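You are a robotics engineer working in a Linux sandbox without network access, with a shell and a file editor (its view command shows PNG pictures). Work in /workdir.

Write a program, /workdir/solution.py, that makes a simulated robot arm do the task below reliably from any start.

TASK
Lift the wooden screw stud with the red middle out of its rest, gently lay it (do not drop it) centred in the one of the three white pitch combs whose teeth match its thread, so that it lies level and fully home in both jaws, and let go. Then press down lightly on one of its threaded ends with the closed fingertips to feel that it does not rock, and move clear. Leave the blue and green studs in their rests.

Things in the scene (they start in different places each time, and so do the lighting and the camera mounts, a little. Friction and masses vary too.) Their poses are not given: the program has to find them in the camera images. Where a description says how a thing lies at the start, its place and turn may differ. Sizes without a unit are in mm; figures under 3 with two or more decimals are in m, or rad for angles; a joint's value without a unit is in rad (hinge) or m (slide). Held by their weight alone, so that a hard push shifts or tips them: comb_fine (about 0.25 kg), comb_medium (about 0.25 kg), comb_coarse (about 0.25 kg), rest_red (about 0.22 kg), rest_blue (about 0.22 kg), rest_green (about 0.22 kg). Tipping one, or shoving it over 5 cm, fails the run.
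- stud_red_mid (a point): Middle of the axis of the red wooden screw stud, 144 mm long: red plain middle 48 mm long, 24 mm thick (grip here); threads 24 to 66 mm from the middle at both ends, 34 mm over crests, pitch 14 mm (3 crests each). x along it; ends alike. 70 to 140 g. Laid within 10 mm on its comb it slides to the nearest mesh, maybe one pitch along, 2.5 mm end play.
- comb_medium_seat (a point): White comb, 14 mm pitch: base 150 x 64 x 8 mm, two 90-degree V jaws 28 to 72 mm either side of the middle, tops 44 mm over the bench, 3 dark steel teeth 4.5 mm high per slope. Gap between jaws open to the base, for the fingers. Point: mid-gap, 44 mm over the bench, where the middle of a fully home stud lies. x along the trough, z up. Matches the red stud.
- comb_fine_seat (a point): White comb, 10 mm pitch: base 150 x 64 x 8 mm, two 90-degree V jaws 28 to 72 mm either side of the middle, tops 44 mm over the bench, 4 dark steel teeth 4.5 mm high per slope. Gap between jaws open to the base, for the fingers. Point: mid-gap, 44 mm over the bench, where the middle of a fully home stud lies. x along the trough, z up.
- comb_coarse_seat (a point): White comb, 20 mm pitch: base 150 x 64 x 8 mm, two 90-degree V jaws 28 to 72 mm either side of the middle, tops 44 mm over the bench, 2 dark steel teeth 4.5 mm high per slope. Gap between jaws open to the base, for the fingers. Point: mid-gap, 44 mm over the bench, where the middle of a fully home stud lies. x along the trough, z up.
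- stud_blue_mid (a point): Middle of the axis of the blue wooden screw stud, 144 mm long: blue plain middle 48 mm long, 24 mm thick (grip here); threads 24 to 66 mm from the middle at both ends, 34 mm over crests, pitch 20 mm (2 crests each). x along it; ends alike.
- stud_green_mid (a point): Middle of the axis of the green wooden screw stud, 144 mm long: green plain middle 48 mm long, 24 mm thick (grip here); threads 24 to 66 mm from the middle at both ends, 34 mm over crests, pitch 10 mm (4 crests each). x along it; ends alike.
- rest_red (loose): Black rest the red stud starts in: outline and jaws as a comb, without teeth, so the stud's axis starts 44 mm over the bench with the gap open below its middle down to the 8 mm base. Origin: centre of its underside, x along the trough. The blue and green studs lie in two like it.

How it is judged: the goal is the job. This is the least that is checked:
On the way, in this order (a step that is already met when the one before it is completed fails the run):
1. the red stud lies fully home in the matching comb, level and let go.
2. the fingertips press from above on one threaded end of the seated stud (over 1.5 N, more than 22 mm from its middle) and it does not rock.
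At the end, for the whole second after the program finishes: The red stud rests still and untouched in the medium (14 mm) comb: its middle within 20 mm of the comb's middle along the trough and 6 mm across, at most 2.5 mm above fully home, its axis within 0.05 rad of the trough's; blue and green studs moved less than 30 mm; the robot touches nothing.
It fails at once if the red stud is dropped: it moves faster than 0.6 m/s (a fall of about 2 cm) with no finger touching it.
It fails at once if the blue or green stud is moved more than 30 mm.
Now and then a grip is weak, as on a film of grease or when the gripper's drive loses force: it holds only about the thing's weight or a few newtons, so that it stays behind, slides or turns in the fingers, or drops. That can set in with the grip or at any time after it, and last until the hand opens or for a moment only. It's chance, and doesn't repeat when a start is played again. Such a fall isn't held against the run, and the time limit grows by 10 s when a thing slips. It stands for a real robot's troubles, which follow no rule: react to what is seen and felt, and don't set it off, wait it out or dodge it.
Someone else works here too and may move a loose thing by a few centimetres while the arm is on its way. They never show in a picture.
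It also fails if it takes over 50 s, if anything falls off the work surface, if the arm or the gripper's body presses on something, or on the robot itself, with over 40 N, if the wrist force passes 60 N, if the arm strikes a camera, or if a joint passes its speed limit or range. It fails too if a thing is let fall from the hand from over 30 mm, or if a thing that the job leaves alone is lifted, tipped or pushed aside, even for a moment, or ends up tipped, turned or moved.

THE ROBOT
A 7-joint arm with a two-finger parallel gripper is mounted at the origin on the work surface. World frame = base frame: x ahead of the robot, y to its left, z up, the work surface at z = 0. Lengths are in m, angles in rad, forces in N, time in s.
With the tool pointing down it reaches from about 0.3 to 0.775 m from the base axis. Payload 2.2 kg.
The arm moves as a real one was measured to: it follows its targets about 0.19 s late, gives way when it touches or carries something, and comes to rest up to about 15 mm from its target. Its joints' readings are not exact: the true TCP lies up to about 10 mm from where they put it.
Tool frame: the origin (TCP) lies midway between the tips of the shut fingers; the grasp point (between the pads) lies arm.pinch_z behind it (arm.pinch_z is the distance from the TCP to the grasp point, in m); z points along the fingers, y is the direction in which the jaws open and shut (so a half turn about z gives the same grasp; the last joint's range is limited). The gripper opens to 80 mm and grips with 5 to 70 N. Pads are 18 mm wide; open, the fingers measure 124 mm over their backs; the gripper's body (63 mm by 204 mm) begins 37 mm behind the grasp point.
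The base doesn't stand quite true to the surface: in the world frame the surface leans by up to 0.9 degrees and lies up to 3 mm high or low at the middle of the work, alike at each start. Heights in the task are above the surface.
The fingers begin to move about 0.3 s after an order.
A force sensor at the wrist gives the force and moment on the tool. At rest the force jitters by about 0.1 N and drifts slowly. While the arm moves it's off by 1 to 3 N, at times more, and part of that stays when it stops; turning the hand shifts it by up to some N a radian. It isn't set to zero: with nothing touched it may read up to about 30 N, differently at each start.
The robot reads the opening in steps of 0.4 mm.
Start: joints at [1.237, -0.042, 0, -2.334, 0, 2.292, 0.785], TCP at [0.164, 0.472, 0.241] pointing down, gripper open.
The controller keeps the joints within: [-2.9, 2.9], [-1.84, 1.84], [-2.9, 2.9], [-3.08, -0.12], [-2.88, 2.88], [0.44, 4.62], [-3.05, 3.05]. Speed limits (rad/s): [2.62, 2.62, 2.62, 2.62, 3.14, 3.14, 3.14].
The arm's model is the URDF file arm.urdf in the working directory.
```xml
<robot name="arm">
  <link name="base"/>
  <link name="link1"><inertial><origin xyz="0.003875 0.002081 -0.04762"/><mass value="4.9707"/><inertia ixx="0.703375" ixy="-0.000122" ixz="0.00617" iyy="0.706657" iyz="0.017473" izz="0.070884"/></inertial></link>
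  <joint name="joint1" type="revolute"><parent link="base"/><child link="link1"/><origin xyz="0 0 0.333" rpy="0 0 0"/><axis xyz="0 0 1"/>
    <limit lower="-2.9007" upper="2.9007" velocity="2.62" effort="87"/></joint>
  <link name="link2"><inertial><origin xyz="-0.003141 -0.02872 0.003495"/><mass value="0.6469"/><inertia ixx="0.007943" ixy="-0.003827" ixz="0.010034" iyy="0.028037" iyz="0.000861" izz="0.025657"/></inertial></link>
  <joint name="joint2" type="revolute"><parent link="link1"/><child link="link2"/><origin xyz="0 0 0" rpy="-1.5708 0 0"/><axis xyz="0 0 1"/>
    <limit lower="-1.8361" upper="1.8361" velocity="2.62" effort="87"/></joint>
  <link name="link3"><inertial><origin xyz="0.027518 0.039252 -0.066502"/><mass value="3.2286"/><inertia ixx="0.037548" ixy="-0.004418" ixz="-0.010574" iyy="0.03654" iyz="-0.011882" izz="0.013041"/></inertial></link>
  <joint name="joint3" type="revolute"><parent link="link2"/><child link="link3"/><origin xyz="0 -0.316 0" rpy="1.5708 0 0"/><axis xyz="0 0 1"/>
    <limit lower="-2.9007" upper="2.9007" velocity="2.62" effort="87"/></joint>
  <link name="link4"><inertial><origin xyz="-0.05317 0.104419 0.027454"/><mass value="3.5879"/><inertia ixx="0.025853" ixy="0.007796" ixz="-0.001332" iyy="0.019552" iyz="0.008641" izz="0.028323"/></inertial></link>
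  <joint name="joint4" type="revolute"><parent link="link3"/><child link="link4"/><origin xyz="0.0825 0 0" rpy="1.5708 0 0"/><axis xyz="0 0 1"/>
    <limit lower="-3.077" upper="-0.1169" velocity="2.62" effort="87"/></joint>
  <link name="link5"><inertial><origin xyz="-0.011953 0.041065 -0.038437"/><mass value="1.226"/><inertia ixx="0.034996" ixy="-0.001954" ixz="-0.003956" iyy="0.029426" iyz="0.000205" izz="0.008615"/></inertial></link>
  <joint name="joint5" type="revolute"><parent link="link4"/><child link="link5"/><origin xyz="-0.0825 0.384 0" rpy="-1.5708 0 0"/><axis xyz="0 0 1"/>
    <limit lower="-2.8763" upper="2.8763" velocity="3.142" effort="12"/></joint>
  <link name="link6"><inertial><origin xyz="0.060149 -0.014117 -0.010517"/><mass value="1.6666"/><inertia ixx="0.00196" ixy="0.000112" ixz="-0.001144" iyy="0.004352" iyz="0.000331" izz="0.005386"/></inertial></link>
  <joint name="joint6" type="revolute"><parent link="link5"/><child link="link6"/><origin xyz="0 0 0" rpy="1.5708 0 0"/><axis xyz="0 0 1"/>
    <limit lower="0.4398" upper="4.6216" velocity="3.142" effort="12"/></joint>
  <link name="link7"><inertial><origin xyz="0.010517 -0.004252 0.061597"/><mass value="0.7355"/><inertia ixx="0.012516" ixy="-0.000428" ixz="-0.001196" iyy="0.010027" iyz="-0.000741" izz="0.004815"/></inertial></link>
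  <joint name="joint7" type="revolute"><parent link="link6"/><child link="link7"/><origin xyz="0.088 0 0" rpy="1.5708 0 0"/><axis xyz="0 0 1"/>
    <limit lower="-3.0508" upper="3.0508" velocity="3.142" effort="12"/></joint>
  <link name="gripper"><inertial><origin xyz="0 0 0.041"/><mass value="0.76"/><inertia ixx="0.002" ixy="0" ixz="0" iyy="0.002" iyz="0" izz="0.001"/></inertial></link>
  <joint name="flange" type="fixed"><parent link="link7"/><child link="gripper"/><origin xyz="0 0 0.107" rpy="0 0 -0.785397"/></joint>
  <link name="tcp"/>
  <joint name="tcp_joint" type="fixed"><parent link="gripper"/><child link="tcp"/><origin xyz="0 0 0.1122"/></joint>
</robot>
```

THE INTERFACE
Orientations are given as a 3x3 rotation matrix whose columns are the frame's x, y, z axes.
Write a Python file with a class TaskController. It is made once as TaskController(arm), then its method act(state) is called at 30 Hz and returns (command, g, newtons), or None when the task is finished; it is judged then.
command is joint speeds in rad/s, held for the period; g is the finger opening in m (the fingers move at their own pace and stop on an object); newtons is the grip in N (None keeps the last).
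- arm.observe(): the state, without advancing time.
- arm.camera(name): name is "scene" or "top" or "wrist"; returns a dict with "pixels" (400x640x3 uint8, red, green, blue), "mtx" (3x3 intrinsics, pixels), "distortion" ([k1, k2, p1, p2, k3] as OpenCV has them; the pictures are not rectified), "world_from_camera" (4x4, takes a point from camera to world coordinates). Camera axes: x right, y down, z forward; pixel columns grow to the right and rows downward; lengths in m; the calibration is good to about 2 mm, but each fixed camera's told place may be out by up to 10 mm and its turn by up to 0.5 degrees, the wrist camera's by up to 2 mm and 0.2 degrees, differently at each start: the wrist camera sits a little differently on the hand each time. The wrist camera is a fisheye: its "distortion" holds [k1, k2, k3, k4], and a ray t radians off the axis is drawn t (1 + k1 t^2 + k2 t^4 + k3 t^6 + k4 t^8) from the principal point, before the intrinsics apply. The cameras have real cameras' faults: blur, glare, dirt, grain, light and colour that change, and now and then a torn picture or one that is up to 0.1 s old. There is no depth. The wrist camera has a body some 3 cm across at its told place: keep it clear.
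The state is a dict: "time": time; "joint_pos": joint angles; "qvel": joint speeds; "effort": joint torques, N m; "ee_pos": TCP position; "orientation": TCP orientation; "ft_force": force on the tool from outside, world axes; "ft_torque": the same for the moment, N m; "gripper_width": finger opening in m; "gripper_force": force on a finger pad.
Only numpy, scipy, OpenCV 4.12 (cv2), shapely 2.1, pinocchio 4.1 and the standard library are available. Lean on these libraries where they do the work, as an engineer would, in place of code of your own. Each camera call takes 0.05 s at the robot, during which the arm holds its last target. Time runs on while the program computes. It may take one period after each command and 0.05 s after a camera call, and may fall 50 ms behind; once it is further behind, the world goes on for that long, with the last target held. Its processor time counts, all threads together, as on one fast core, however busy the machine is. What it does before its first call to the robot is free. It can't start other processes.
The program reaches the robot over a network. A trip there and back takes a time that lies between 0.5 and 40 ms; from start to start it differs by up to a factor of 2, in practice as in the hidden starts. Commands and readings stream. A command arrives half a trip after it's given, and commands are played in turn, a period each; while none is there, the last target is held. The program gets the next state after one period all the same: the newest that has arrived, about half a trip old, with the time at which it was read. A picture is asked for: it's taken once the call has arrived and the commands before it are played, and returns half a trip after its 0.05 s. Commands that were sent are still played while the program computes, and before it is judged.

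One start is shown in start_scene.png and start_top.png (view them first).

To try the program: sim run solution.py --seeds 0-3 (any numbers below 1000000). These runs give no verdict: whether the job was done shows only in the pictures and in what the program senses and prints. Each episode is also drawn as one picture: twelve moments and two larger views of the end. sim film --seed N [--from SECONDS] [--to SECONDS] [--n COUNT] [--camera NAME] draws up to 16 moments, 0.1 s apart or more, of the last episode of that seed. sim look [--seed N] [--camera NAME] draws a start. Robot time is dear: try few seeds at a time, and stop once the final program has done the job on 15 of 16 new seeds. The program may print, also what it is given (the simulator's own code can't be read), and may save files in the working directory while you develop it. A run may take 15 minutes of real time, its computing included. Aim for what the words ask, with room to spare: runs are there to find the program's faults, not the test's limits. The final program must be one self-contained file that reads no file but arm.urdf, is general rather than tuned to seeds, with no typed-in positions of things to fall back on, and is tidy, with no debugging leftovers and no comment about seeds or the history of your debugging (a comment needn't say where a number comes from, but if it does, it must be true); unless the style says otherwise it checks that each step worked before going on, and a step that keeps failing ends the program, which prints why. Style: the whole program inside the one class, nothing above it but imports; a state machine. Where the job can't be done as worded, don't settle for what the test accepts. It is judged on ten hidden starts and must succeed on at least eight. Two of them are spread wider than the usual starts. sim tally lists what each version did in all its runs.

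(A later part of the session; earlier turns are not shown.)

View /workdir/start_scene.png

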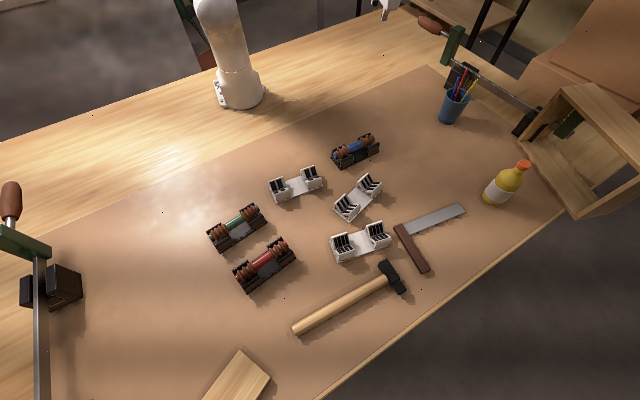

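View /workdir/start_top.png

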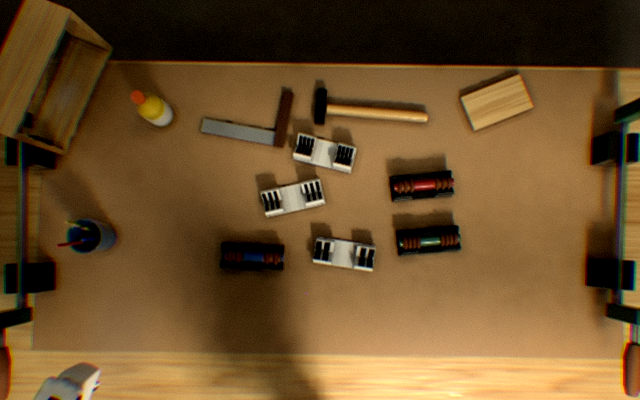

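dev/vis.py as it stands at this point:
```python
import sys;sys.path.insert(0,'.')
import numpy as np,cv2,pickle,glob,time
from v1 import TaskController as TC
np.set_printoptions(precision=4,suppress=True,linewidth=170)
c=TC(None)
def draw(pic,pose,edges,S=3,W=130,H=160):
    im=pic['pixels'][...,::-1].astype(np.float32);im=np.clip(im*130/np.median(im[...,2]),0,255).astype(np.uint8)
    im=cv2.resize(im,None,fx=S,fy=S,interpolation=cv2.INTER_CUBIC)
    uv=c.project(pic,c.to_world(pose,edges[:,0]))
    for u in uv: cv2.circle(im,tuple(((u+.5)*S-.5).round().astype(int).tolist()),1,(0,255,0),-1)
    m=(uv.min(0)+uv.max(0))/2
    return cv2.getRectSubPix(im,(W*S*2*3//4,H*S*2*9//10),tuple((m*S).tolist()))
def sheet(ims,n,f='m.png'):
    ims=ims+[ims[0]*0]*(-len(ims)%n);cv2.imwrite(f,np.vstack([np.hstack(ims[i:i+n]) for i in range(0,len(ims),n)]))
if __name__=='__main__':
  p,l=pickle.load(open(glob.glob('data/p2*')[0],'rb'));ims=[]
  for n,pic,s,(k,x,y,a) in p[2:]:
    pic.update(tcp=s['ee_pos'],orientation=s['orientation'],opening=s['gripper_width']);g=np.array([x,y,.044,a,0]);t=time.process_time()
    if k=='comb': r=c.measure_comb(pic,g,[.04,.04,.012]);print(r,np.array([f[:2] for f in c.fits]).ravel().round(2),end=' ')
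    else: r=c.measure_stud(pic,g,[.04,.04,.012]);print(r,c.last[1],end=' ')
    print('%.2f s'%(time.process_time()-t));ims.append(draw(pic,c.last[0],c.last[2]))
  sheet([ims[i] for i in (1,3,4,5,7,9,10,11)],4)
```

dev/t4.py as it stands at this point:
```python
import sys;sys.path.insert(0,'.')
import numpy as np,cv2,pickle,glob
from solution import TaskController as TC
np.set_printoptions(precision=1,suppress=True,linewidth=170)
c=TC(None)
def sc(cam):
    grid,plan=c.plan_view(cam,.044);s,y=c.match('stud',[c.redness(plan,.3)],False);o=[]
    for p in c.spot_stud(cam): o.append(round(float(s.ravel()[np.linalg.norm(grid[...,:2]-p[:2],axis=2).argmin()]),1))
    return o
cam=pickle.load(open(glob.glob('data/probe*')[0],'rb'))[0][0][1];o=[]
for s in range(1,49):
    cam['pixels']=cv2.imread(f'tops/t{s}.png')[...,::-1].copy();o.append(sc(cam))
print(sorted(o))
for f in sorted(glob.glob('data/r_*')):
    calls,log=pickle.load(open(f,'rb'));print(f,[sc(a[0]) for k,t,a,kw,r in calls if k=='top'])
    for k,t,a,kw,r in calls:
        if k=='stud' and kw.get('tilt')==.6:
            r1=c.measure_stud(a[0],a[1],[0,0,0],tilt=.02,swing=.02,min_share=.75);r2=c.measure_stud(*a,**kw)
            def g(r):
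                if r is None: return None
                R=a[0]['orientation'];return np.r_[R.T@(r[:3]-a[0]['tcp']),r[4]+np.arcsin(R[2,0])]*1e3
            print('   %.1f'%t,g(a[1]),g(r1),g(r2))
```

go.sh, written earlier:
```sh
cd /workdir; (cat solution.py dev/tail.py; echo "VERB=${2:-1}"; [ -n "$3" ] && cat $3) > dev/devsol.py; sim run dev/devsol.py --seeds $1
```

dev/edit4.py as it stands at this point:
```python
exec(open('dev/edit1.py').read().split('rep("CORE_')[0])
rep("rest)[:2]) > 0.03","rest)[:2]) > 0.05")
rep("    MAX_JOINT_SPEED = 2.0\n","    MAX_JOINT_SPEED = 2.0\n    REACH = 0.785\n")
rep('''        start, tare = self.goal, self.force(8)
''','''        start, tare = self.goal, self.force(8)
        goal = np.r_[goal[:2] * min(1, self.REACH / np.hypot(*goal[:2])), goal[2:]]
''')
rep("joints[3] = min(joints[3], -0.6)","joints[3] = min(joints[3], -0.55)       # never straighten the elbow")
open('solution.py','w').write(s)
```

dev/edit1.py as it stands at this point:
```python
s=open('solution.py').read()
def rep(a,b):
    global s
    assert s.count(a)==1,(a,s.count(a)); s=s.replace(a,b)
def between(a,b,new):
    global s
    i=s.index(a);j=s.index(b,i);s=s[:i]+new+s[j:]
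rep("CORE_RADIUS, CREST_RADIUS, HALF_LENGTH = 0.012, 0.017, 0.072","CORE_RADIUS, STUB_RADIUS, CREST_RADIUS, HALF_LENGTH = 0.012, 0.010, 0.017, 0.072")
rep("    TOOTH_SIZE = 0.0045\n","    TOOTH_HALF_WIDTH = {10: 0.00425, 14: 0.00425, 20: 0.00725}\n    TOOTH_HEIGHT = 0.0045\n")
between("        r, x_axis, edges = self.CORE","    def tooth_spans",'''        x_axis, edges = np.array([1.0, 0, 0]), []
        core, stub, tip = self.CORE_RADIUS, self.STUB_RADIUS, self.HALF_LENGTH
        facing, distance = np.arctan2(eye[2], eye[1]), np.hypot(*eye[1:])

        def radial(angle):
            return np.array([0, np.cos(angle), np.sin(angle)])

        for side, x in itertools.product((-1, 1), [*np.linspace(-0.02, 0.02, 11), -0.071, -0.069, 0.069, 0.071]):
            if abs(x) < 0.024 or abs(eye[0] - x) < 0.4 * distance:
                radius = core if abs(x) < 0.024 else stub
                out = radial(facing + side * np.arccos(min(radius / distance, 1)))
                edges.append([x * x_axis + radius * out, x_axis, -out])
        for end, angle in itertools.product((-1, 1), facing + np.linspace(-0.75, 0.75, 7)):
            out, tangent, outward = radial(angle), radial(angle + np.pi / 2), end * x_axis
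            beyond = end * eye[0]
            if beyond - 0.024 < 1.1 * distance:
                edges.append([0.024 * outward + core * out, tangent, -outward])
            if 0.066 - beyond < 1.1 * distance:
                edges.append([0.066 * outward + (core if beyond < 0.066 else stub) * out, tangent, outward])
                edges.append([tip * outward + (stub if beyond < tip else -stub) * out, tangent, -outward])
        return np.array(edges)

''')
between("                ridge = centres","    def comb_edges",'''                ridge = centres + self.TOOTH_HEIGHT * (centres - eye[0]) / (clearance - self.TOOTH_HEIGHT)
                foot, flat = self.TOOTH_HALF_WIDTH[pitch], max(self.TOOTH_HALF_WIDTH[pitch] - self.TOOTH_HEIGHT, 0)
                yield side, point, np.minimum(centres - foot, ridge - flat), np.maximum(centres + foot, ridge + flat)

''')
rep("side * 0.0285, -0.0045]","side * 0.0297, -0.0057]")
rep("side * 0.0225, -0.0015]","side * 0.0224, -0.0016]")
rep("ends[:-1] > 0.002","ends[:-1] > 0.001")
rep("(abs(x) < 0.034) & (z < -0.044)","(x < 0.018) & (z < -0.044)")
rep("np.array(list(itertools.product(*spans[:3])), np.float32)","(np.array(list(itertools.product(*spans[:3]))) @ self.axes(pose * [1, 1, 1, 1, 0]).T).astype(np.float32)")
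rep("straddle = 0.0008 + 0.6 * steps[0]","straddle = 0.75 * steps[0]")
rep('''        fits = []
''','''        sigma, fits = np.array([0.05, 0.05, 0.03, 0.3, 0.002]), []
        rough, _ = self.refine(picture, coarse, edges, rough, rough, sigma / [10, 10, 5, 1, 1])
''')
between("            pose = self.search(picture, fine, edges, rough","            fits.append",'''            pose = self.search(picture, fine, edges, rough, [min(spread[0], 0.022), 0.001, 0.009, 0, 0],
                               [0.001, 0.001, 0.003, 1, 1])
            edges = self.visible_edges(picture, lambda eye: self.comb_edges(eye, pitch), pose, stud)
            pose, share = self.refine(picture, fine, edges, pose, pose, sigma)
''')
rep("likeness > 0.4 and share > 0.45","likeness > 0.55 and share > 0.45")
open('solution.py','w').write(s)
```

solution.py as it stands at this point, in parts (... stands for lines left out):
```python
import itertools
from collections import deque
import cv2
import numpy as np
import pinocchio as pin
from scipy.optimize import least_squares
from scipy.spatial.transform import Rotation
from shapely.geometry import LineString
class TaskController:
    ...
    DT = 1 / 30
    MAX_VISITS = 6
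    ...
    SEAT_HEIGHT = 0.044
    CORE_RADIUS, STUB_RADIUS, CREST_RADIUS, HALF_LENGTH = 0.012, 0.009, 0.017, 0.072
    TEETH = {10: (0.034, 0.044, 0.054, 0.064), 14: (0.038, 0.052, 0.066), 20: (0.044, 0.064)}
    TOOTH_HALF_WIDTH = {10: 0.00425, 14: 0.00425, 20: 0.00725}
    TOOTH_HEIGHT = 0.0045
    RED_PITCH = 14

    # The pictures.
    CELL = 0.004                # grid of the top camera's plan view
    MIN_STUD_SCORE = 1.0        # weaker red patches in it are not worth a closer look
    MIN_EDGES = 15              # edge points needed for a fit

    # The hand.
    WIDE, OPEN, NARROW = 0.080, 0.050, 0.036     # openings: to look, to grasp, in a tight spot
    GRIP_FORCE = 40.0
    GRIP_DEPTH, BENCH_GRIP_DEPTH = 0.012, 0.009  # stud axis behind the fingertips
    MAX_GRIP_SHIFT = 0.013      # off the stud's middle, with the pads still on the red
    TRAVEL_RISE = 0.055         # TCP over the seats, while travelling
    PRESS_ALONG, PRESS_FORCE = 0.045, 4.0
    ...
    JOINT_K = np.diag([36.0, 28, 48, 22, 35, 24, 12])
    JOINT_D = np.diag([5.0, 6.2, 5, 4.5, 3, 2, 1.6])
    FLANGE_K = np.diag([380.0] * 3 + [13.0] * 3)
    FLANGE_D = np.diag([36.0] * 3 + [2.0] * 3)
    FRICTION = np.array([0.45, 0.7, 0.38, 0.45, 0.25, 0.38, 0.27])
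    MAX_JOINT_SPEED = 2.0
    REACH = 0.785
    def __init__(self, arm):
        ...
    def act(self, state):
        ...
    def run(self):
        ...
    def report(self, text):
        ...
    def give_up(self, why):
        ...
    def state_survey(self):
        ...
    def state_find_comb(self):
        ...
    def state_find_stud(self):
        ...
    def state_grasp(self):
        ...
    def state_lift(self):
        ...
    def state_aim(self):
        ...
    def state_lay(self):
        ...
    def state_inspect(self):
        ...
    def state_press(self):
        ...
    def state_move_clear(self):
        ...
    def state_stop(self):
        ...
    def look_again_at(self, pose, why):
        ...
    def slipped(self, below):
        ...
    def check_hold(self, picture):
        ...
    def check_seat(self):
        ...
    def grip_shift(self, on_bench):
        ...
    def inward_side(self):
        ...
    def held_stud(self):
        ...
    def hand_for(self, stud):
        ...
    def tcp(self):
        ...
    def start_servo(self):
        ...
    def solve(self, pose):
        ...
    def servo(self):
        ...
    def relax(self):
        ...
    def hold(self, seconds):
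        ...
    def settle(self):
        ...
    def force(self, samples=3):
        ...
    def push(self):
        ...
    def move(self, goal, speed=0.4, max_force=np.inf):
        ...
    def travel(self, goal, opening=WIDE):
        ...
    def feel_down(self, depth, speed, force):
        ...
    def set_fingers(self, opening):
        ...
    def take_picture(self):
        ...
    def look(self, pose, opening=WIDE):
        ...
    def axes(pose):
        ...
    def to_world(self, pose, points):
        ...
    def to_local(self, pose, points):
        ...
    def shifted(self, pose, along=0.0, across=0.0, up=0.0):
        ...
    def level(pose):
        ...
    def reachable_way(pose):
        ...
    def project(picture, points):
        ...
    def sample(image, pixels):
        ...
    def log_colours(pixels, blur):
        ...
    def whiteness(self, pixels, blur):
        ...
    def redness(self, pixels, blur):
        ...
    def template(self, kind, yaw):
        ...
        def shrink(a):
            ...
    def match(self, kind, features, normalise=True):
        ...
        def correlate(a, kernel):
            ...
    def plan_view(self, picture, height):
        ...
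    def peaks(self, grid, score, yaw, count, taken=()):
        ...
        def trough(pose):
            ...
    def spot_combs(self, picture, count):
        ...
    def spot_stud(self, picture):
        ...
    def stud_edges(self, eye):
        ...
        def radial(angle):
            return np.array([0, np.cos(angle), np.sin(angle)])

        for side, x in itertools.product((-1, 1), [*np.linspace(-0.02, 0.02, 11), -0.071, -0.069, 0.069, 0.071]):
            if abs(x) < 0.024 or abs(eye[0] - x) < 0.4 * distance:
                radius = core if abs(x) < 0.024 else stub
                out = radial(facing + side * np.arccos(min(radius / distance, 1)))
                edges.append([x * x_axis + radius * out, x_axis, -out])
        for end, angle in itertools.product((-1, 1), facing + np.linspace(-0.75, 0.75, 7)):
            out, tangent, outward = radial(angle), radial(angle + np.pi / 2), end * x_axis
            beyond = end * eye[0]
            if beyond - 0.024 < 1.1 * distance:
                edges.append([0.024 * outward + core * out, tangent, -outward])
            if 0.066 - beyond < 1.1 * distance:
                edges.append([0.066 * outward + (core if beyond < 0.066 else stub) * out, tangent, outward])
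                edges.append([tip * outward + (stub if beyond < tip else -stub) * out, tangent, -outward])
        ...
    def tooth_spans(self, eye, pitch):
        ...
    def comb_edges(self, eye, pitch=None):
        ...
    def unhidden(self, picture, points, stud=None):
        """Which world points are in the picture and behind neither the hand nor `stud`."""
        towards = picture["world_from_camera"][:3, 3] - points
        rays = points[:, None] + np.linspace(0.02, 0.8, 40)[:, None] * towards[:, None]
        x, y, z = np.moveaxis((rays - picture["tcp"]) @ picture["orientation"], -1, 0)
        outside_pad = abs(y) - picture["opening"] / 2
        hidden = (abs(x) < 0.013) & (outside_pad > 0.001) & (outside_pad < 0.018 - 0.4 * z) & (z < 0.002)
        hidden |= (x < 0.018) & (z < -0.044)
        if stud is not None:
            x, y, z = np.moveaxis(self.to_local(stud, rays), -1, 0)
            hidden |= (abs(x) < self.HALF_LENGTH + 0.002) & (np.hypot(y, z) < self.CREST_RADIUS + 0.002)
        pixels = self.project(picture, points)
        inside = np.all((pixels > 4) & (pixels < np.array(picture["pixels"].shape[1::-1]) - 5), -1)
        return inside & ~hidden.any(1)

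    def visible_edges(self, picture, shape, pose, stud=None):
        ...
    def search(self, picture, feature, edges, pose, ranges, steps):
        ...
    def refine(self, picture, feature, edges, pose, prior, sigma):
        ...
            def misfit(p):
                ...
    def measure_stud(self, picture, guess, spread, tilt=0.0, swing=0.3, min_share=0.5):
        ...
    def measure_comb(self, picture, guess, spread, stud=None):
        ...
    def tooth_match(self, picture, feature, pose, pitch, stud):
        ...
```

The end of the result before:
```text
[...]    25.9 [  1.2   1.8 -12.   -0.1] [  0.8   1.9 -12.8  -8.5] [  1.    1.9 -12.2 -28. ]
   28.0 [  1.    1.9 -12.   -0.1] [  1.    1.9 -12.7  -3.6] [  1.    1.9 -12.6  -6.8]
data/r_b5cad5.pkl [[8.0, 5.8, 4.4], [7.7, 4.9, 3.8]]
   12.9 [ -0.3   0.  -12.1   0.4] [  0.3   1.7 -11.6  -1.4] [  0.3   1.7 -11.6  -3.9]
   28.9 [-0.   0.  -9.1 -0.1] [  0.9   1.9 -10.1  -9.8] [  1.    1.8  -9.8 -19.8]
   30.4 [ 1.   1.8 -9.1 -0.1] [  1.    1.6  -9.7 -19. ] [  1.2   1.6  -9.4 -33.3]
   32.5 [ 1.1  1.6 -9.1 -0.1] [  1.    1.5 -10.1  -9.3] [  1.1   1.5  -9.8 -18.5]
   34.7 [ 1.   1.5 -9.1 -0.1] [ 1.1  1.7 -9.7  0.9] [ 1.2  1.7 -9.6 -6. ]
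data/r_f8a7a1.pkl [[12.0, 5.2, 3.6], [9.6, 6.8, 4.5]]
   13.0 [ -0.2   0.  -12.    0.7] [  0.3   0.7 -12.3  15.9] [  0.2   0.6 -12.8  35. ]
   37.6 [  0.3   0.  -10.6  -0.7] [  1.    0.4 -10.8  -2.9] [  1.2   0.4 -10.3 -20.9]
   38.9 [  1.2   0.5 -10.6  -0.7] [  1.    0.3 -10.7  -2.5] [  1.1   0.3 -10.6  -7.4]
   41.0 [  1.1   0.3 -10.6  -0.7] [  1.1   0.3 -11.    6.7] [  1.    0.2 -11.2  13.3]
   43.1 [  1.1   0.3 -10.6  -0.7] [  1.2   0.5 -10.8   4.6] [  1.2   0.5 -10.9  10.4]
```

```bash
cd /workdir; cat > dev/t5.py <<'E'
from vis import *
from solution import TaskController as T2
n=T2(None)
calls,log=pickle.load(open('data/r_514fb6.pkl','rb'));ims=[]
for k,t,a,kw,r in calls:
    if k=='stud' and abs(t-27.2)<.1:
        for pose in (a[1],n.measure_stud(*a,**kw)):
            ims.append(draw(a[0],pose,n.visible_edges(a[0],n.stud_edges,pose),S=4,H=130,W=110))
        f=n.redness(a[0]['pixels'],.9);p=dict(a[0],pixels=np.dstack([np.clip(f*150+60,0,255).astype(np.uint8)]*3))
        ims.append(draw(p,pose,n.visible_edges(a[0],n.stud_edges,pose),S=4,H=130,W=110))
sheet(ims,3)
E
python3 dev/t5.py
```

View /workdir/m.png

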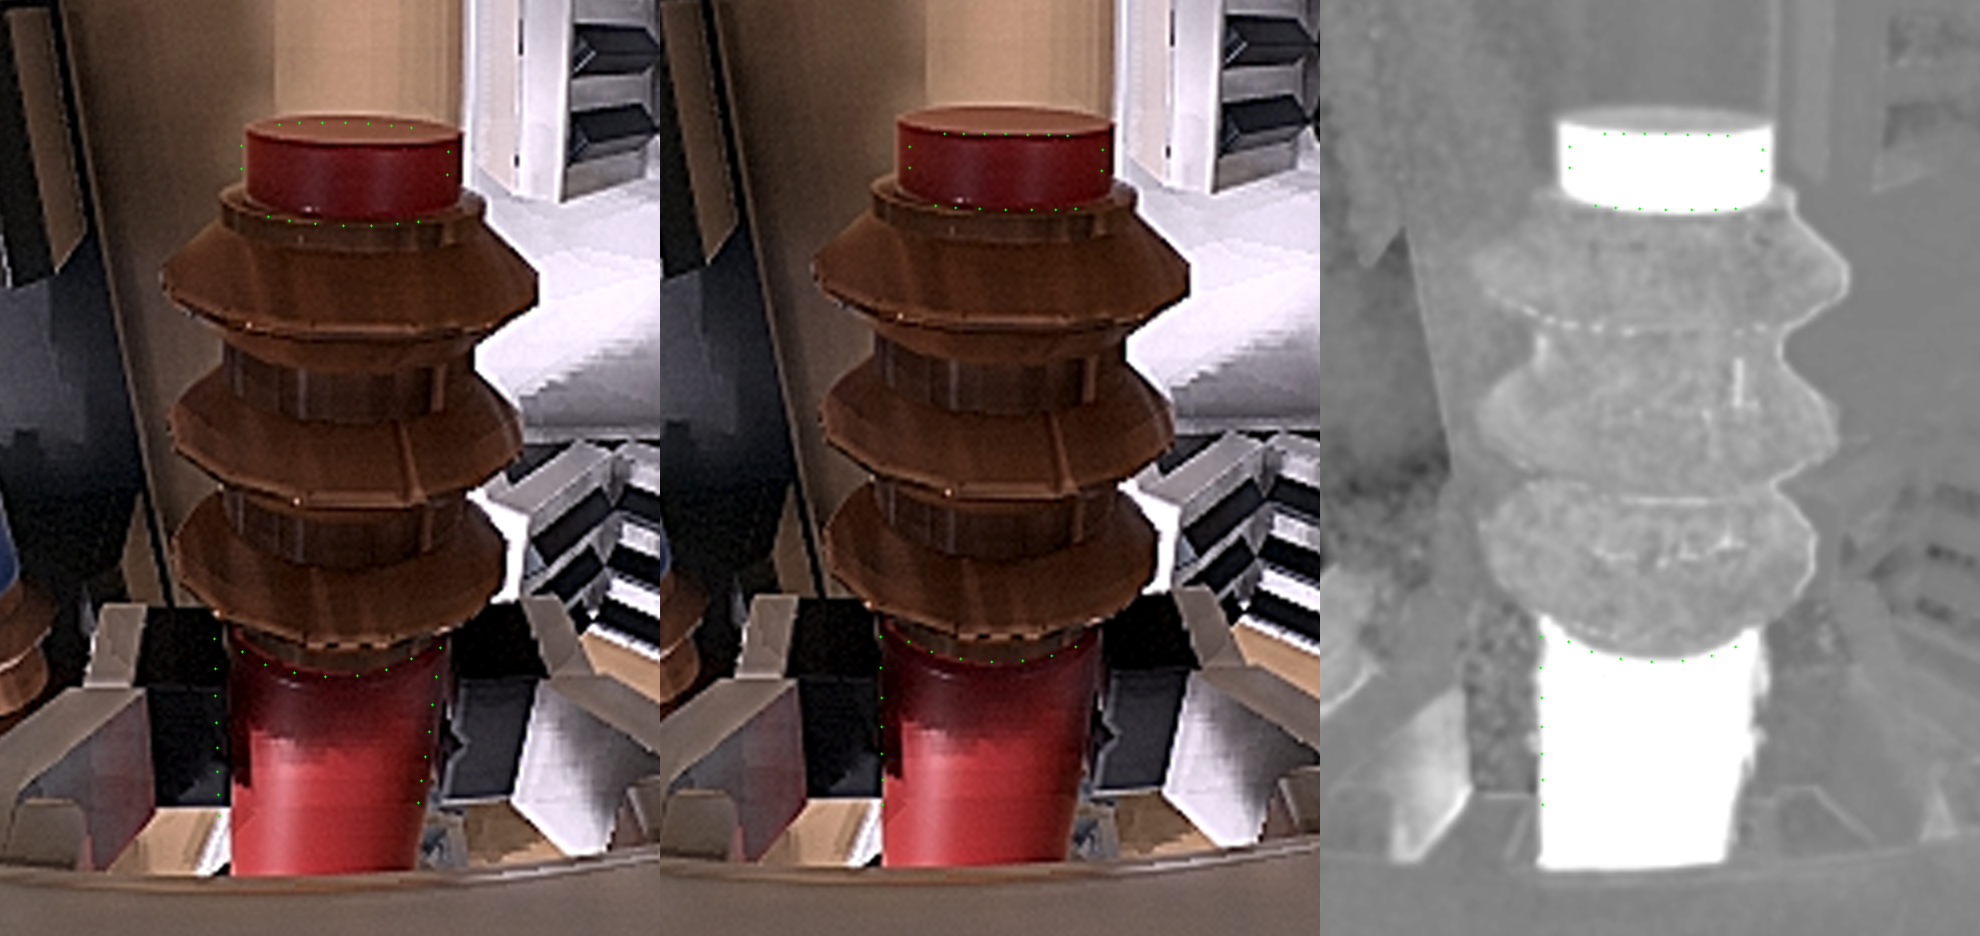

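```bash
cd /workdir; sed -i 's/(stub if beyond < tip else -stub) \* out/stub * out/; s/(outside_pad > 0.001)/(outside_pad > 0.0035)/; s/MIN_STUD_SCORE = 1.0 /MIN_STUD_SCORE = 3.0 /' solution.py; python3 dev/t4.py | tail -n +2; cat solution.py | sed -n 1,330p
```

```text
data/r_12e882.pkl [[8.7, 3.7], [8.6, 3.3]]
   12.7 [ -0.3   0.  -12.1   0.7] [  0.3   0.4  -7.2 -37.4] [  0.6   0.4  -6.7 -59.6]
   29.7 [-0.   0.  -9.3 -0.1] [  0.9   0.5  -9.  -43.6] [  1.2   0.6  -8.4 -66.8]
   32.8 [ 1.1  0.6 -9.3 -0.1] [  0.7   0.4  -9.5 -27.3] [  1.    0.5  -9.  -47.2]
   34.8 [ 0.9  0.4 -9.3 -0.1] [  0.7   0.1  -9.2 -26.1] [  0.9   0.1  -8.7 -47.5]
   37.0 [ 0.8  0.2 -9.3 -0.1] [  0.8   0.4  -9.7 -10.7] [  1.    0.4  -9.3 -25.4]
data/r_14cb73.pkl [[12.4, 6.4, 3.1], [], [4.7], [3.0], [4.9, 3.1]]
   10.4 [ -0.5   0.  -12.    1.4] [  0.1   1.7 -10.9  -1.5] [  0.    1.7 -11.1   5. ]
data/r_353ac2.pkl [[5.2]]
   10.9 [ -0.3   0.  -12.1   0.1] [  0.1   1.3 -12.6  28. ] [ -0.1   1.3 -13.3  51.1]
   13.7 [ -0.3   0.8 -15.8 133.8] [ -0.1   1.3 -13.1  39.6] [ -0.    1.2 -12.8  25. ]
   15.8 [ -0.4   1.  -14.4  86.8] [ -0.3   1.  -13.5  57.7] [ -0.2   1.3 -12.7  34.4]
   18.0 [ -0.6   1.1 -14.6  98.7] [ -0.1   1.3 -11.8 100.5] [ -0.1   1.3 -12.2 111.3]
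data/r_514fb6.pkl [[5.2, 4.9, 4.9], [8.7, 3.9]]
   12.7 [ -0.1   0.  -12.1  -0. ] [  0.3   1.2 -10.6 -10.9] [  0.4   1.2 -10.4 -18.8]
   27.2 [-13.2   0.   -7.1  -0.1] [-12.6   1.5  -6.8  -9.5] [-12.4   1.5  -6.6 -19. ]
   28.2 [-14.6   1.2  -8.2 104.4] [-12.6   1.2  -6.8 -10.5] [-11.9   1.2  -6.2 -42.7]
   30.5 [-14.7   1.   -8.2 104.4] [-13.    1.3  -7.1  19.2] [-12.1   1.1  -6.2 -32.5]
   32.3 [-14.6   1.   -8.2 104.4] [-13.    1.1  -7.9  67.3] [-12.6   1.3  -7.3  34.9]
data/r_82118c.pkl [[9.3, 5.8, 5.3]]
   10.6 [ -0.5   0.  -12.1   1.5] [  0.    1.9 -12.7  27.9] [ -0.1   1.8 -13.5  54.7]
   14.0 [ -0.1   1.8 -12.1   1.5] [ -0.    1.8 -12.2  11.6] [ -0.1   1.8 -12.6  25.6]
   16.1 [ -0.2   1.9 -12.1   1.5] [ 0.2  4.   5.4 26. ] [ 0.3  0.8  6.8 -7.9]
   18.5 [ 0.   4.1  4.6 53.5] [ 0.   3.3  6.  58.5] [ 0.1  3.1  6.8 35.6]
data/r_9f62dd.pkl [[9.8, 5.4, 3.4]]
   20.8 [  0.3   0.  -12.   -0.1] [  1.1   1.8 -12.2 -25.9] [  1.2   1.8 -11.7 -44.1]
   23.7 [  1.2   1.8 -12.   -0.1] [  1.2   1.8 -11.9 -37.5] [  1.4   1.8 -11.5 -52.9]
   25.9 [  1.2   1.8 -12.   -0.1] [  1.1   1.8 -12.1 -30.9] [  1.2   1.8 -11.7 -45.5]
   28.0 [  1.    1.9 -12.   -0.1] [  1.1   1.8 -12.1 -20.9] [  1.2   1.8 -11.7 -35.8]
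data/r_b5cad5.pkl [[8.0, 5.8, 4.4], [7.7, 4.9, 3.8]]
   12.9 [ -0.3   0.  -12.1   0.4] [  0.3   1.6 -11.3  -9.8] [  0.3   1.6 -11.2 -12.9]
   28.9 [-0.   0.  -9.1 -0.1] [  0.9   1.8  -9.9 -17.8] [  1.    1.8  -9.8 -21.7]
   30.4 [ 1.   1.8 -9.1 -0.1] [  1.    1.7  -9.9 -14.4] [  1.    1.8 -10.1 -10. ]
   32.5 [ 1.1  1.6 -9.1 -0.1] [  0.9   1.6 -10.8   9.2] [  0.8   1.6 -11.1  19.9]
   34.7 [ 1.   1.5 -9.1 -0.1] [ 1.1  1.9 -9.8  2.8] [  1.    1.9 -10.2  11.1]
data/r_f8a7a1.pkl [[12.0, 5.2, 3.6], [9.6, 6.8, 4.5]]
   13.0 [ -0.2   0.  -12.    0.7] [  0.3   0.7 -12.3  15.9] [  0.2   0.6 -12.8  35. ]
   37.6 [  0.3   0.  -10.6  -0.7] [  1.    0.4 -10.8  -2.9] [  1.2   0.4 -10.3 -20.9]
   38.9 [  1.2   0.5 -10.6  -0.7] [  1.    0.3 -10.7  -2.5] [  1.1   0.3 -10.6  -7.4]
   41.0 [  1.1   0.3 -10.6  -0.7] [  1.1   0.3 -11.    6.7] [  1.    0.2 -11.2  13.3]
   43.1 [  1.1   0.3 -10.6  -0.7] [  1.2   0.5 -10.8   4.6] [  1.2   0.5 -10.9  10.4]
import itertools
from collections import deque

import cv2
import numpy as np
import pinocchio as pin
from scipy.optimize import least_squares
from scipy.spatial.transform import Rotation
from shapely.geometry import LineString


class TaskController:
    """Lays the red stud in the 14 mm comb and feels that it does not rock.

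    A state machine: each state is a generator that yields one command a period and
    returns the name of the next state. The top camera finds things roughly; the wrist
    camera measures them by fitting the edges of their known shapes.

    A pose is [x, y, z, yaw, pitch]: a stud's middle, a comb's seat or the TCP, and the
    direction of its x axis. A positive pitch lowers the +x end.
    """

    DT = 1 / 30
    MAX_VISITS = 6

    # The things.
    SEAT_HEIGHT = 0.044
    CORE_RADIUS, STUB_RADIUS, CREST_RADIUS, HALF_LENGTH = 0.012, 0.009, 0.017, 0.072
    TEETH = {10: (0.034, 0.044, 0.054, 0.064), 14: (0.038, 0.052, 0.066), 20: (0.044, 0.064)}
    TOOTH_HALF_WIDTH = {10: 0.00425, 14: 0.00425, 20: 0.00725}
    TOOTH_HEIGHT = 0.0045
    RED_PITCH = 14

    # The pictures.
    CELL = 0.004                # grid of the top camera's plan view
    MIN_STUD_SCORE = 3.0        # weaker red patches in it are not worth a closer look
    MIN_EDGES = 15              # edge points needed for a fit

    # The hand.
    WIDE, OPEN, NARROW = 0.080, 0.050, 0.036     # openings: to look, to grasp, in a tight spot
    GRIP_FORCE = 40.0
    GRIP_DEPTH, BENCH_GRIP_DEPTH = 0.012, 0.009  # stud axis behind the fingertips
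    MAX_GRIP_SHIFT = 0.013      # off the stud's middle, with the pads still on the red
    TRAVEL_RISE = 0.055         # TCP over the seats, while travelling
    PRESS_ALONG, PRESS_FORCE = 0.045, 4.0

    # The arm as an impedance: joint and flange stiffness and damping, and dry friction.
    JOINT_K = np.diag([36.0, 28, 48, 22, 35, 24, 12])
    JOINT_D = np.diag([5.0, 6.2, 5, 4.5, 3, 2, 1.6])
    FLANGE_K = np.diag([380.0] * 3 + [13.0] * 3)
    FLANGE_D = np.diag([36.0] * 3 + [2.0] * 3)
    FRICTION = np.array([0.45, 0.7, 0.38, 0.45, 0.25, 0.38, 0.27])
    MAX_JOINT_SPEED = 2.0
    REACH = 0.785

    def __init__(self, arm):
        cv2.setNumThreads(1)
        self.arm = arm
        self.model = pin.buildModelFromUrdf("arm.urdf")
        self.model.gravity = pin.Motion.Zero()
        self.model.armature[:] = 0.1
        self.data = self.model.createData()
        self.tcp_frame = self.model.getFrameId("tcp")
        self.flange_frame = self.model.getFrameId("gripper")
        self.templates = {kind: [(yaw, *self.template(kind, yaw)) for yaw in np.radians(np.arange(0, 180, 10))]
                          for kind in ("comb", "rest", "stud")}
        self.opening = self.WIDE
        self.blocked = 0            # grasps in a row on which the fingers met something
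        self.visits = {}
        self.comb = self.stud = None
        self.wrong_combs = []
        self.fruitless_surveys = 0
        self.view_side = 1          # -1: look at the comb from the side away from the robot
        self.in_hand = None         # the held stud's pose relative to the TCP's
        self.disturbed = False      # the stud may lie anywhere, at any slant
        self.forces = deque(maxlen=8)
        self.machine = self.run()

    # ------------------------------------------------------------------ state machine

    def act(self, state):
        self.state = state
        self.forces.append(state["ft_force"])
        return next(self.machine, None)

    def run(self):
        self.start_servo()
        name = "survey"
        while name != "done":
            self.visits[name] = self.visits.get(name, 0) + 1
            if self.visits[name] > self.MAX_VISITS:
                name = self.give_up(f"the step '{name}' keeps failing")
            name = yield from getattr(self, "state_" + name)()

    def report(self, text):
        print(f"{self.state['time']:5.1f} s  {text}")

    def give_up(self, why):
        self.report(f"giving up: {why}")
        return "stop"

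    def state_survey(self):
        """Find the things roughly in the top camera, with the arm out of its view."""
        again = self.visits["survey"] > 1
        if self.fruitless_surveys == 3:
            return self.give_up("the matching comb is not found" if self.comb is None
                                else "the red stud is not found within reach")
        self.fruitless_surveys += 1
        if again:
            yield from self.travel(self.park)
        picture = self.arm.camera("top")
        self.stud_guesses = [self.reachable_way(pose) for pose in self.spot_stud(picture)]
        if self.comb is not None:
            return "find_stud"
        combs, rests = self.spot_combs(picture, 2 if again else 3)
        if not again:
            combs.sort(key=lambda pose: np.linalg.norm((pose - self.park)[:2]))
        self.comb_guesses = [self.reachable_way(pose) for pose in combs]
        self.stud_guesses.sort(key=lambda pose: all(np.linalg.norm((pose - rest)[:2]) > 0.05 for rest in rests))
        return "find_comb"

    def state_find_comb(self):
        """Look at the combs in turn until one has the stud's pitch."""
        for guess in self.comb_guesses:
            for along, across in ((-0.03, 0), (-0.005, 0.02)):
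                picture = yield from self.look(self.shifted(guess, along, across, 0.07))
                pose, pitch = self.measure_comb(picture, guess, [0.048, 0.048, 0.012])
                if pose is not None:
                    break
            self.report(f"comb with pitch {pitch} mm" if pitch else "could not make out a comb")
            if pitch == self.RED_PITCH:
                self.comb = pose
                return "find_stud"
            if pitch:
                self.wrong_combs.append(pose)
        return "survey"

    def state_find_stud(self):
        """Look closely where the red stud may be."""
        for guess in self.stud_guesses[:2]:
            for along, across in ((-0.03, 0), (-0.005, 0.02)):
                picture = yield from self.look(self.shifted(guess, along, across, 0.07))
                if self.disturbed:
                    self.stud = self.measure_stud(picture, guess, [0.05, 0.05, 0.036], tilt=0.4, swing=0.5)
                else:
                    self.stud = self.measure_stud(picture, guess, [0.05, 0.05, 0.012])
                if self.stud is not None:
                    self.fruitless_surveys = 0
                    return "grasp"
        self.report("the red stud is not where it was expected")
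        self.disturbed = True
        return "survey"

    def state_grasp(self):
        """Measure the stud again from just above, lower the fingers round it and shut them."""
        on_bench = self.stud[2] < self.comb[2] - 0.016
        opening = self.NARROW if on_bench or self.blocked else self.OPEN
        picture = yield from self.look(self.shifted(self.level(self.stud), -0.012, 0, 0.05), opening)
        stud = self.measure_stud(picture, self.stud, [0.04, 0.04, 0], tilt=0.1 * self.disturbed, swing=0.2)
        if stud is None:
            return self.look_again_at(self.stud, "lost sight of the stud")
        moved, self.stud = np.linalg.norm((stud - self.stud)[:3]), stud
        if moved > 0.008:
            self.report("the stud has moved")
            return "grasp"
        grip = np.r_[self.shifted(stud, self.grip_shift(on_bench))[:4], np.clip(stud[4], -0.3, 0.3)]
        grip = self.shifted(grip, up=-(self.BENCH_GRIP_DEPTH if on_bench else self.GRIP_DEPTH))
        yield from self.move(self.shifted(grip, up=0.06 if on_bench else 0.04))
        yield from self.settle()
        yield from self.move(grip, speed=0.07, max_force=6.0)
        yield from self.settle()
        if self.to_local(stud, self.tcp()[:3])[2] > -0.002:
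            self.report("the fingers met something on the way down")
            self.relax()
            self.blocked += 1
            return "grasp"
        yield from self.set_fingers(0.0)
        if abs(self.state["gripper_width"] - 2 * self.CORE_RADIUS) > 0.003:
            yield from self.set_fingers(opening)
            return self.look_again_at(stud, "the fingers did not shut on the stud's middle")
        self.relax()
        self.blocked = 0
        along, _, up = self.to_local(self.tcp(), stud[:3])
        self.in_hand = np.array([along, 0, up, 0, stud[4] - self.tcp()[4]])
        return "lift"

    def state_lift(self):
        """Lift straight up and see that the stud came along."""
        height = max(self.stud[2], self.comb[2]) + self.TRAVEL_RISE
        yield from self.move(np.r_[self.goal[:2], height, self.goal[3:]], speed=0.12)
        picture = yield from self.take_picture()
        if not self.check_hold(picture):
            return self.slipped(self.stud)
        return "aim"

    def state_aim(self):
        """Carry the stud alongside the comb, where it does not hide it, and measure both."""
        side = self.inward_side() * self.view_side
        beside = self.shifted(self.comb, -0.008, side * 0.074 - 0.008, self.TRAVEL_RISE + 0.01)
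        way = self.to_local(self.held_stud(), beside[:3])
        sideways = abs(way[1]) / (np.linalg.norm(way) + 1e-6)       # a stud let fall would roll on that way
        yield from self.move(self.hand_for(beside), speed=0.15 / max(sideways, 0.6))
        picture = yield from self.take_picture()
        if not self.check_hold(picture):
            return self.slipped(None)
        comb, pitch = self.measure_comb(picture, self.comb, [0.048, 0.048, 0], self.held_stud())
        if pitch != self.RED_PITCH:
            self.report("could not make out the matching comb")
            self.view_side = -self.view_side
            return "aim"
        moved, self.comb = np.linalg.norm((comb - self.comb)[:3]), comb
        if moved > 0.012:
            self.report("the comb has moved")
            return "aim"
        return "lay"

    def state_lay(self):
        """Lower the stud into the comb until it is felt to land, and let go."""
        yield from self.move(self.hand_for(self.shifted(self.comb, up=0.05)), speed=0.2)
        clear = yield from self.move(self.hand_for(self.shifted(self.comb, up=0.018)), speed=0.08, max_force=7.0)
        picture = yield from self.take_picture()
        if not self.check_hold(picture):
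            return self.slipped(self.comb)
        if clear:
            yield from self.move(self.hand_for(self.shifted(self.comb, up=0.014)))
            yield from self.settle()
            yield from self.feel_down(0.026, 0.018, 3.5)
            picture = yield from self.take_picture()
            if not self.check_hold(picture):
                return self.slipped(self.comb)
        height = self.held_stud()[2] - self.comb[2]
        self.relax()
        if abs(height) > 0.009:
            self.report(f"the stud stopped {1000 * height:.0f} mm from its seat")
            yield from self.move(np.r_[self.goal[:2], self.comb[2] + self.TRAVEL_RISE, self.goal[3:]], speed=0.12)
            return "aim"
        self.report(f"the stud landed {1000 * height:+.1f} mm from its seat; letting go")
        yield from self.set_fingers(self.OPEN - 0.006)
        self.in_hand = None
        return "inspect"

    def state_inspect(self):
        """See that the stud lies home, level and centred."""
        fault = yield from self.check_seat()
        return self.look_again_at(self.stud, fault) if fault else "press"

    def state_press(self):
        """Press lightly on one threaded end with the shut fingertips; it must not give."""
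        crest = self.shifted(self.level(self.stud), -self.PRESS_ALONG, 0, self.CREST_RADIUS)
        self.opening = 0.0
        yield from self.move(self.shifted(crest, up=0.012), speed=0.08, max_force=7.0)
        yield from self.set_fingers(0.0)
        yield from self.feel_down(0.026, 0.012, self.PRESS_FORCE)
        yield from self.hold(0.6)
        loaded = [z for force, z in self.felt if force > 2.0]
        force, height = self.push(), self.tcp()[2] - crest[2]
        give = loaded[0] - self.tcp()[2] if loaded else 0.0
        self.report(f"pressed with {force:.1f} N, {1000 * height:+.1f} mm from the crest; it gave {1000 * give:.1f} mm")
        self.relax()
        yield from self.move(self.shifted(self.goal, up=0.04), speed=0.1)
        if force < 2.5 or abs(height) > 0.006 or give > 0.002:
            self.report("the stud did not feel firm")
            return "inspect"
        return "move_clear"

    def state_move_clear(self):
        """See that the press left the stud home, and rise clear."""
        fault = yield from self.check_seat()
        if fault:
            return self.look_again_at(self.stud, fault)
        yield from self.move(self.shifted(self.goal, up=0.06))
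        yield from self.settle()
        self.report("done: the stud is home and does not rock")
        return "done"

    def state_stop(self):
        """Rise clear; a held stud stays in the hand."""
        yield from self.move(np.r_[self.goal[:2], max(self.goal[2], 0.15), self.goal[3:]], speed=0.1)
        return "done"

    # ------------------------------------------------------------------ checks and recovery

    def look_again_at(self, pose, why):
        self.report(why)
        self.stud_guesses = [np.r_[pose[:2], self.comb[2], pose[3], 0]]
        self.disturbed = True
        return "find_stud"

    def slipped(self, below):
        """The stud has left the fingers: look for it `below`, or all over the bench."""
        self.in_hand = None
        self.relax()
        if below is not None:
            return self.look_again_at(below, "the stud slipped out")
        self.report("the stud fell on the way")
        self.disturbed = True
        return "survey"

    def check_hold(self, picture):
        """Whether the stud is still between the fingers; follows any slide or turn in them."""
        if picture["opening"] < 0.015:
            return False
        stud = self.measure_stud(picture, self.held_stud(), [0, 0, 0], tilt=0.02, swing=0.02, min_share=0.75)
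        if stud is None:
            stud = self.measure_stud(picture, self.held_stud(), [0.01, 0, 0.012], tilt=0.6, swing=0.02)
        if stud is not None:
            seen = np.r_[self.to_local(self.tcp(), stud[:3]), (stud - self.tcp())[3:]]
            # One picture shows depth and slant only roughly: believe large changes only.
            if abs(seen[2] - self.in_hand[2]) < 0.003 and abs(seen[4] - self.in_hand[4]) < 0.09:
                seen[[2, 4]] = self.in_hand[[2, 4]]
            else:
                self.report("the stud has shifted in the fingers")
            self.in_hand = seen
        return True

    def check_seat(self):
        """Look at the stud in the comb; returns what is wrong, or None."""
        self.stud = self.comb
        for across in (0, 0.05 * self.inward_side()):
            picture = yield from self.look(self.shifted(self.comb, -0.03, across, 0.06), self.opening)
            stud = self.measure_stud(picture, self.comb, [0.04, 0.04, 0.012], tilt=0.2, swing=0.2)
            if stud is None:
                fault = "the stud is not seen in the comb"
                continue
            self.stud = stud
            if across:
                comb, pitch = self.measure_comb(picture, self.comb, [0.04, 0.04, 0], stud)
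                if pitch == self.RED_PITCH:
                    self.comb = comb
            offset = self.to_local(self.comb, stud[:3])
```

```bash
cd /workdir; cat > dev/edit8.py <<'E'
exec(open('dev/edit1.py').read().split('rep("CORE_')[0])
rep('''and see that the stud came along."""
''','''and see that the stud came along, firmly held."""
        depth = self.in_hand[2]
''')
rep('''            return self.slipped(self.stud)
        return "aim"
''','''            return self.slipped(self.stud)
        weak = self.state["gripper_force"] < 0.2 * self.GRIP_FORCE or depth - self.in_hand[2] > 0.006
        return "put_back" if weak and "put_back" not in self.visits else "aim"

    def state_put_back(self):
        """Set the stud down where it was taken from, to grip it afresh."""
        self.report("the grip is weak; setting the stud back")
        yield from self.move(self.hand_for(self.stud), speed=0.08, max_force=4.0)
        yield from self.settle()
        self.relax()
        yield from self.set_fingers(self.NARROW)
        self.in_hand = None
        return "grasp"
''')
open('solution.py','w').write(s)
E
python3 dev/edit8.py
cat > dev/inj.py <<'E'
_B2=TaskController
class TaskController(_B2):
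    def act(s,st):
        r=super().act(st)
        if r is not None and s.visits.get('grasp')==1 and 'lift' not in s.visits: return r[0],r[1],5.
        if r is not None and s.visits.get('lift')==1 and s.in_hand is not None and s.visits.get('grasp')==1: return r[0],r[1],5.
        return r
E
bash dev/go.sh 3 1 dev/inj.py; sim run solution.py --seeds 100-103
```

```text
seed 3: ran (37.5 s, 0.77 s of it while the program computed)
  peaks (forces smoothed over 0.04 s; joint_speed as a share of its limit): {'wrist_N': 5.85, 'joint_speed': 0.35}; upsets: ['comb_medium was moved 25 mm at 1.2 s']
  printed:
    tag 9d0c7e
       2.5 comb [ 468.   337.7   49.9 1410.3   -0.3] 14
      2.5 s  comb with pitch 14 mm
       4.8 stud [ 511.6  -80.6   49.5 1404.1    0.7]
       5.9 stud [ 512.   -80.2   49.8 1401.3    1.3]
       10.7 stud [ 513.3  -79.7  107.2 1399.2  -38.6]
     10.7 s  the stud has shifted in the fingers
          in hand [-0.4  0.  12.2  0.   0.6] -> [  0.4  -0.9   2.6  -1.8 -39.6] w 24.0 f 5.0
     10.7 s  the grip is weak; setting the stud back
       14.6 stud [ 512.3  -81.    49.8 1403.     1.7]
       19.5 stud [ 513.9  -80.6  115.1 1407.4  -37.4]
          in hand [-0.3  0.  12.2  0.   1. ] -> [ 0.5 -1.1 12.2  5.2  1. ] w 23.2 f 40.0
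       23.1 stud [ 401.7  339.3  113.1 1412.7  -20. ]
          in hand [ 0.5 -1.1 12.2  5.2  1. ] -> [-0.1 -1.  12.2  7.2  1. ] w 23.2 f 40.0
       23.1 comb [ 469.6  339.5   48.5 1401.6   -0.6] 14
       25.2 stud [ 469.7  339.2   64.7 1400.8  -13.3]
          in hand [-0.1 -1.  12.2  7.2  1. ] -> [-0.1 -0.9 12.2  6.8  1. ] w 23.2 f 40.0
       27.2 stud [ 469.7  340.1   47.7 1405.2  -22.6]
          in hand [-0.1 -0.9 12.2  6.8  1. ] -> [ 0.1 -1.  12.2  9.6  1. ] w 23.2 f 40.0
     27.2 s  the stud landed +0.5 mm from its seat; letting go
       29.9 stud [ 469.5  339.6   48.1 1401.7    3.8]
     29.9 s  the stud lies home: [ 0.1  0.2 -0.4] mm along, across and above its seat, turned +0.000 and tilted +0.004 rad
     33.1 s  pressed with 5.4 N, -1.3 mm from the crest; it gave 0.4 mm
       34.9 stud [ 469.4  340.2   47.7 1398.1  -23.3]
     34.9 s  the stud lies home: [ 0.7  0.3 -0.8] mm along, across and above its seat, turned -0.004 and tilted -0.023 rad
     36.2 s  done: the stud is home and does not rock
seed 3 drawn, picture: /workdir/pics/film_22_3.png
1 run
seed 100: ran (27.45 s, 0.82 s of it while the program computed)
  peaks (forces smoothed over 0.04 s; joint_speed as a share of its limit): {'wrist_N': 5.42, 'joint_speed': 0.48}
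  printed:
      3.4 s  comb with pitch 14 mm
     17.4 s  the stud landed -0.3 mm from its seat; letting go
     20.0 s  the stud lies home: [-0.8  0.2 -1.2] mm along, across and above its seat, turned +0.004 and tilted +0.026 rad
     23.2 s  pressed with 5.4 N, -0.4 mm from the crest; it gave 0.5 mm
     24.9 s  the stud lies home: [-0.8  0.2 -1.6] mm along, across and above its seat, turned +0.005 and tilted +0.008 rad
     26.1 s  done: the stud is home and does not rock
seed 101: ran (30.19 s, 1.01 s of it while the program computed)
  peaks (forces smoothed over 0.04 s; joint_speed as a share of its limit): {'wrist_N': 5.43, 'joint_speed': 0.5}
  printed:
      3.0 s  comb with pitch 10 mm
      5.0 s  comb with pitch 14 mm
     20.0 s  the stud landed -1.4 mm from its seat; letting go
     22.6 s  the stud lies home: [-0.8  0.6 -1. ] mm along, across and above its seat, turned -0.008 and tilted +0.016 rad
     25.9 s  pressed with 5.3 N, -0.6 mm from the crest; it gave 0.5 mm
     27.6 s  the stud lies home: [-0.7  0.5 -1.5] mm along, across and above its seat, turned -0.008 and tilted -0.004 rad
     28.9 s  done: the stud is home and does not rock
seed 102: ran (29.58 s, 0.95 s of it while the program computed)
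  peaks (forces smoothed over 0.04 s; joint_speed as a share of its limit): {'wrist_N': 5.69, 'joint_speed': 0.39}; upsets: ['comb_medium was moved 26 mm at 3.7 s']
  printed:
      2.9 s  comb with pitch 20 mm
      5.1 s  comb with pitch 14 mm
     19.7 s  the stud landed -0.2 mm from its seat; letting go
     22.3 s  the stud lies home: [-1.   0.1 -1.1] mm along, across and above its seat, turned -0.005 and tilted +0.016 rad
     25.3 s  pressed with 5.5 N, +1.7 mm from the crest; it gave 0.6 mm
     27.1 s  the stud lies home: [-1.1 -0.1 -1.9] mm along, across and above its seat, turned -0.004 and tilted -0.012 rad
     28.3 s  done: the stud is home and does not rock
seed 103: ran (31.88 s, 1.08 s of it while the program computed)
  peaks (forces smoothed over 0.04 s; joint_speed as a share of its limit): {'wrist_N': 5.64, 'joint_speed': 0.53}; upsets: ['comb_medium was moved 18 mm at 2.3 s']
  printed:
      3.4 s  comb with pitch 20 mm
      5.2 s  comb with pitch 10 mm
      7.2 s  comb with pitch 14 mm
     21.8 s  the stud landed -1.3 mm from its seat; letting go
     24.3 s  the stud lies home: [-1.  -0.2 -2.2] mm along, across and above its seat, turned -0.006 and tilted +0.022 rad
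     27.6 s  pressed with 5.1 N, +0.2 mm from the crest; it gave 0.5 mm
     29.4 s  the stud lies home: [-1.1 -0.4 -3.2] mm along, across and above its seat, turned -0.002 and tilted -0.004 rad
     30.6 s  done: the stud is home and does not rock
seed 100 drawn, picture: /workdir/pics/film_26_100.png
seed 101 drawn, picture: /workdir/pics/film_26_101.png
seed 102 drawn, picture: /workdir/pics/film_26_102.png
seed 103 drawn, picture: /workdir/pics/film_26_103.png
4 run
```

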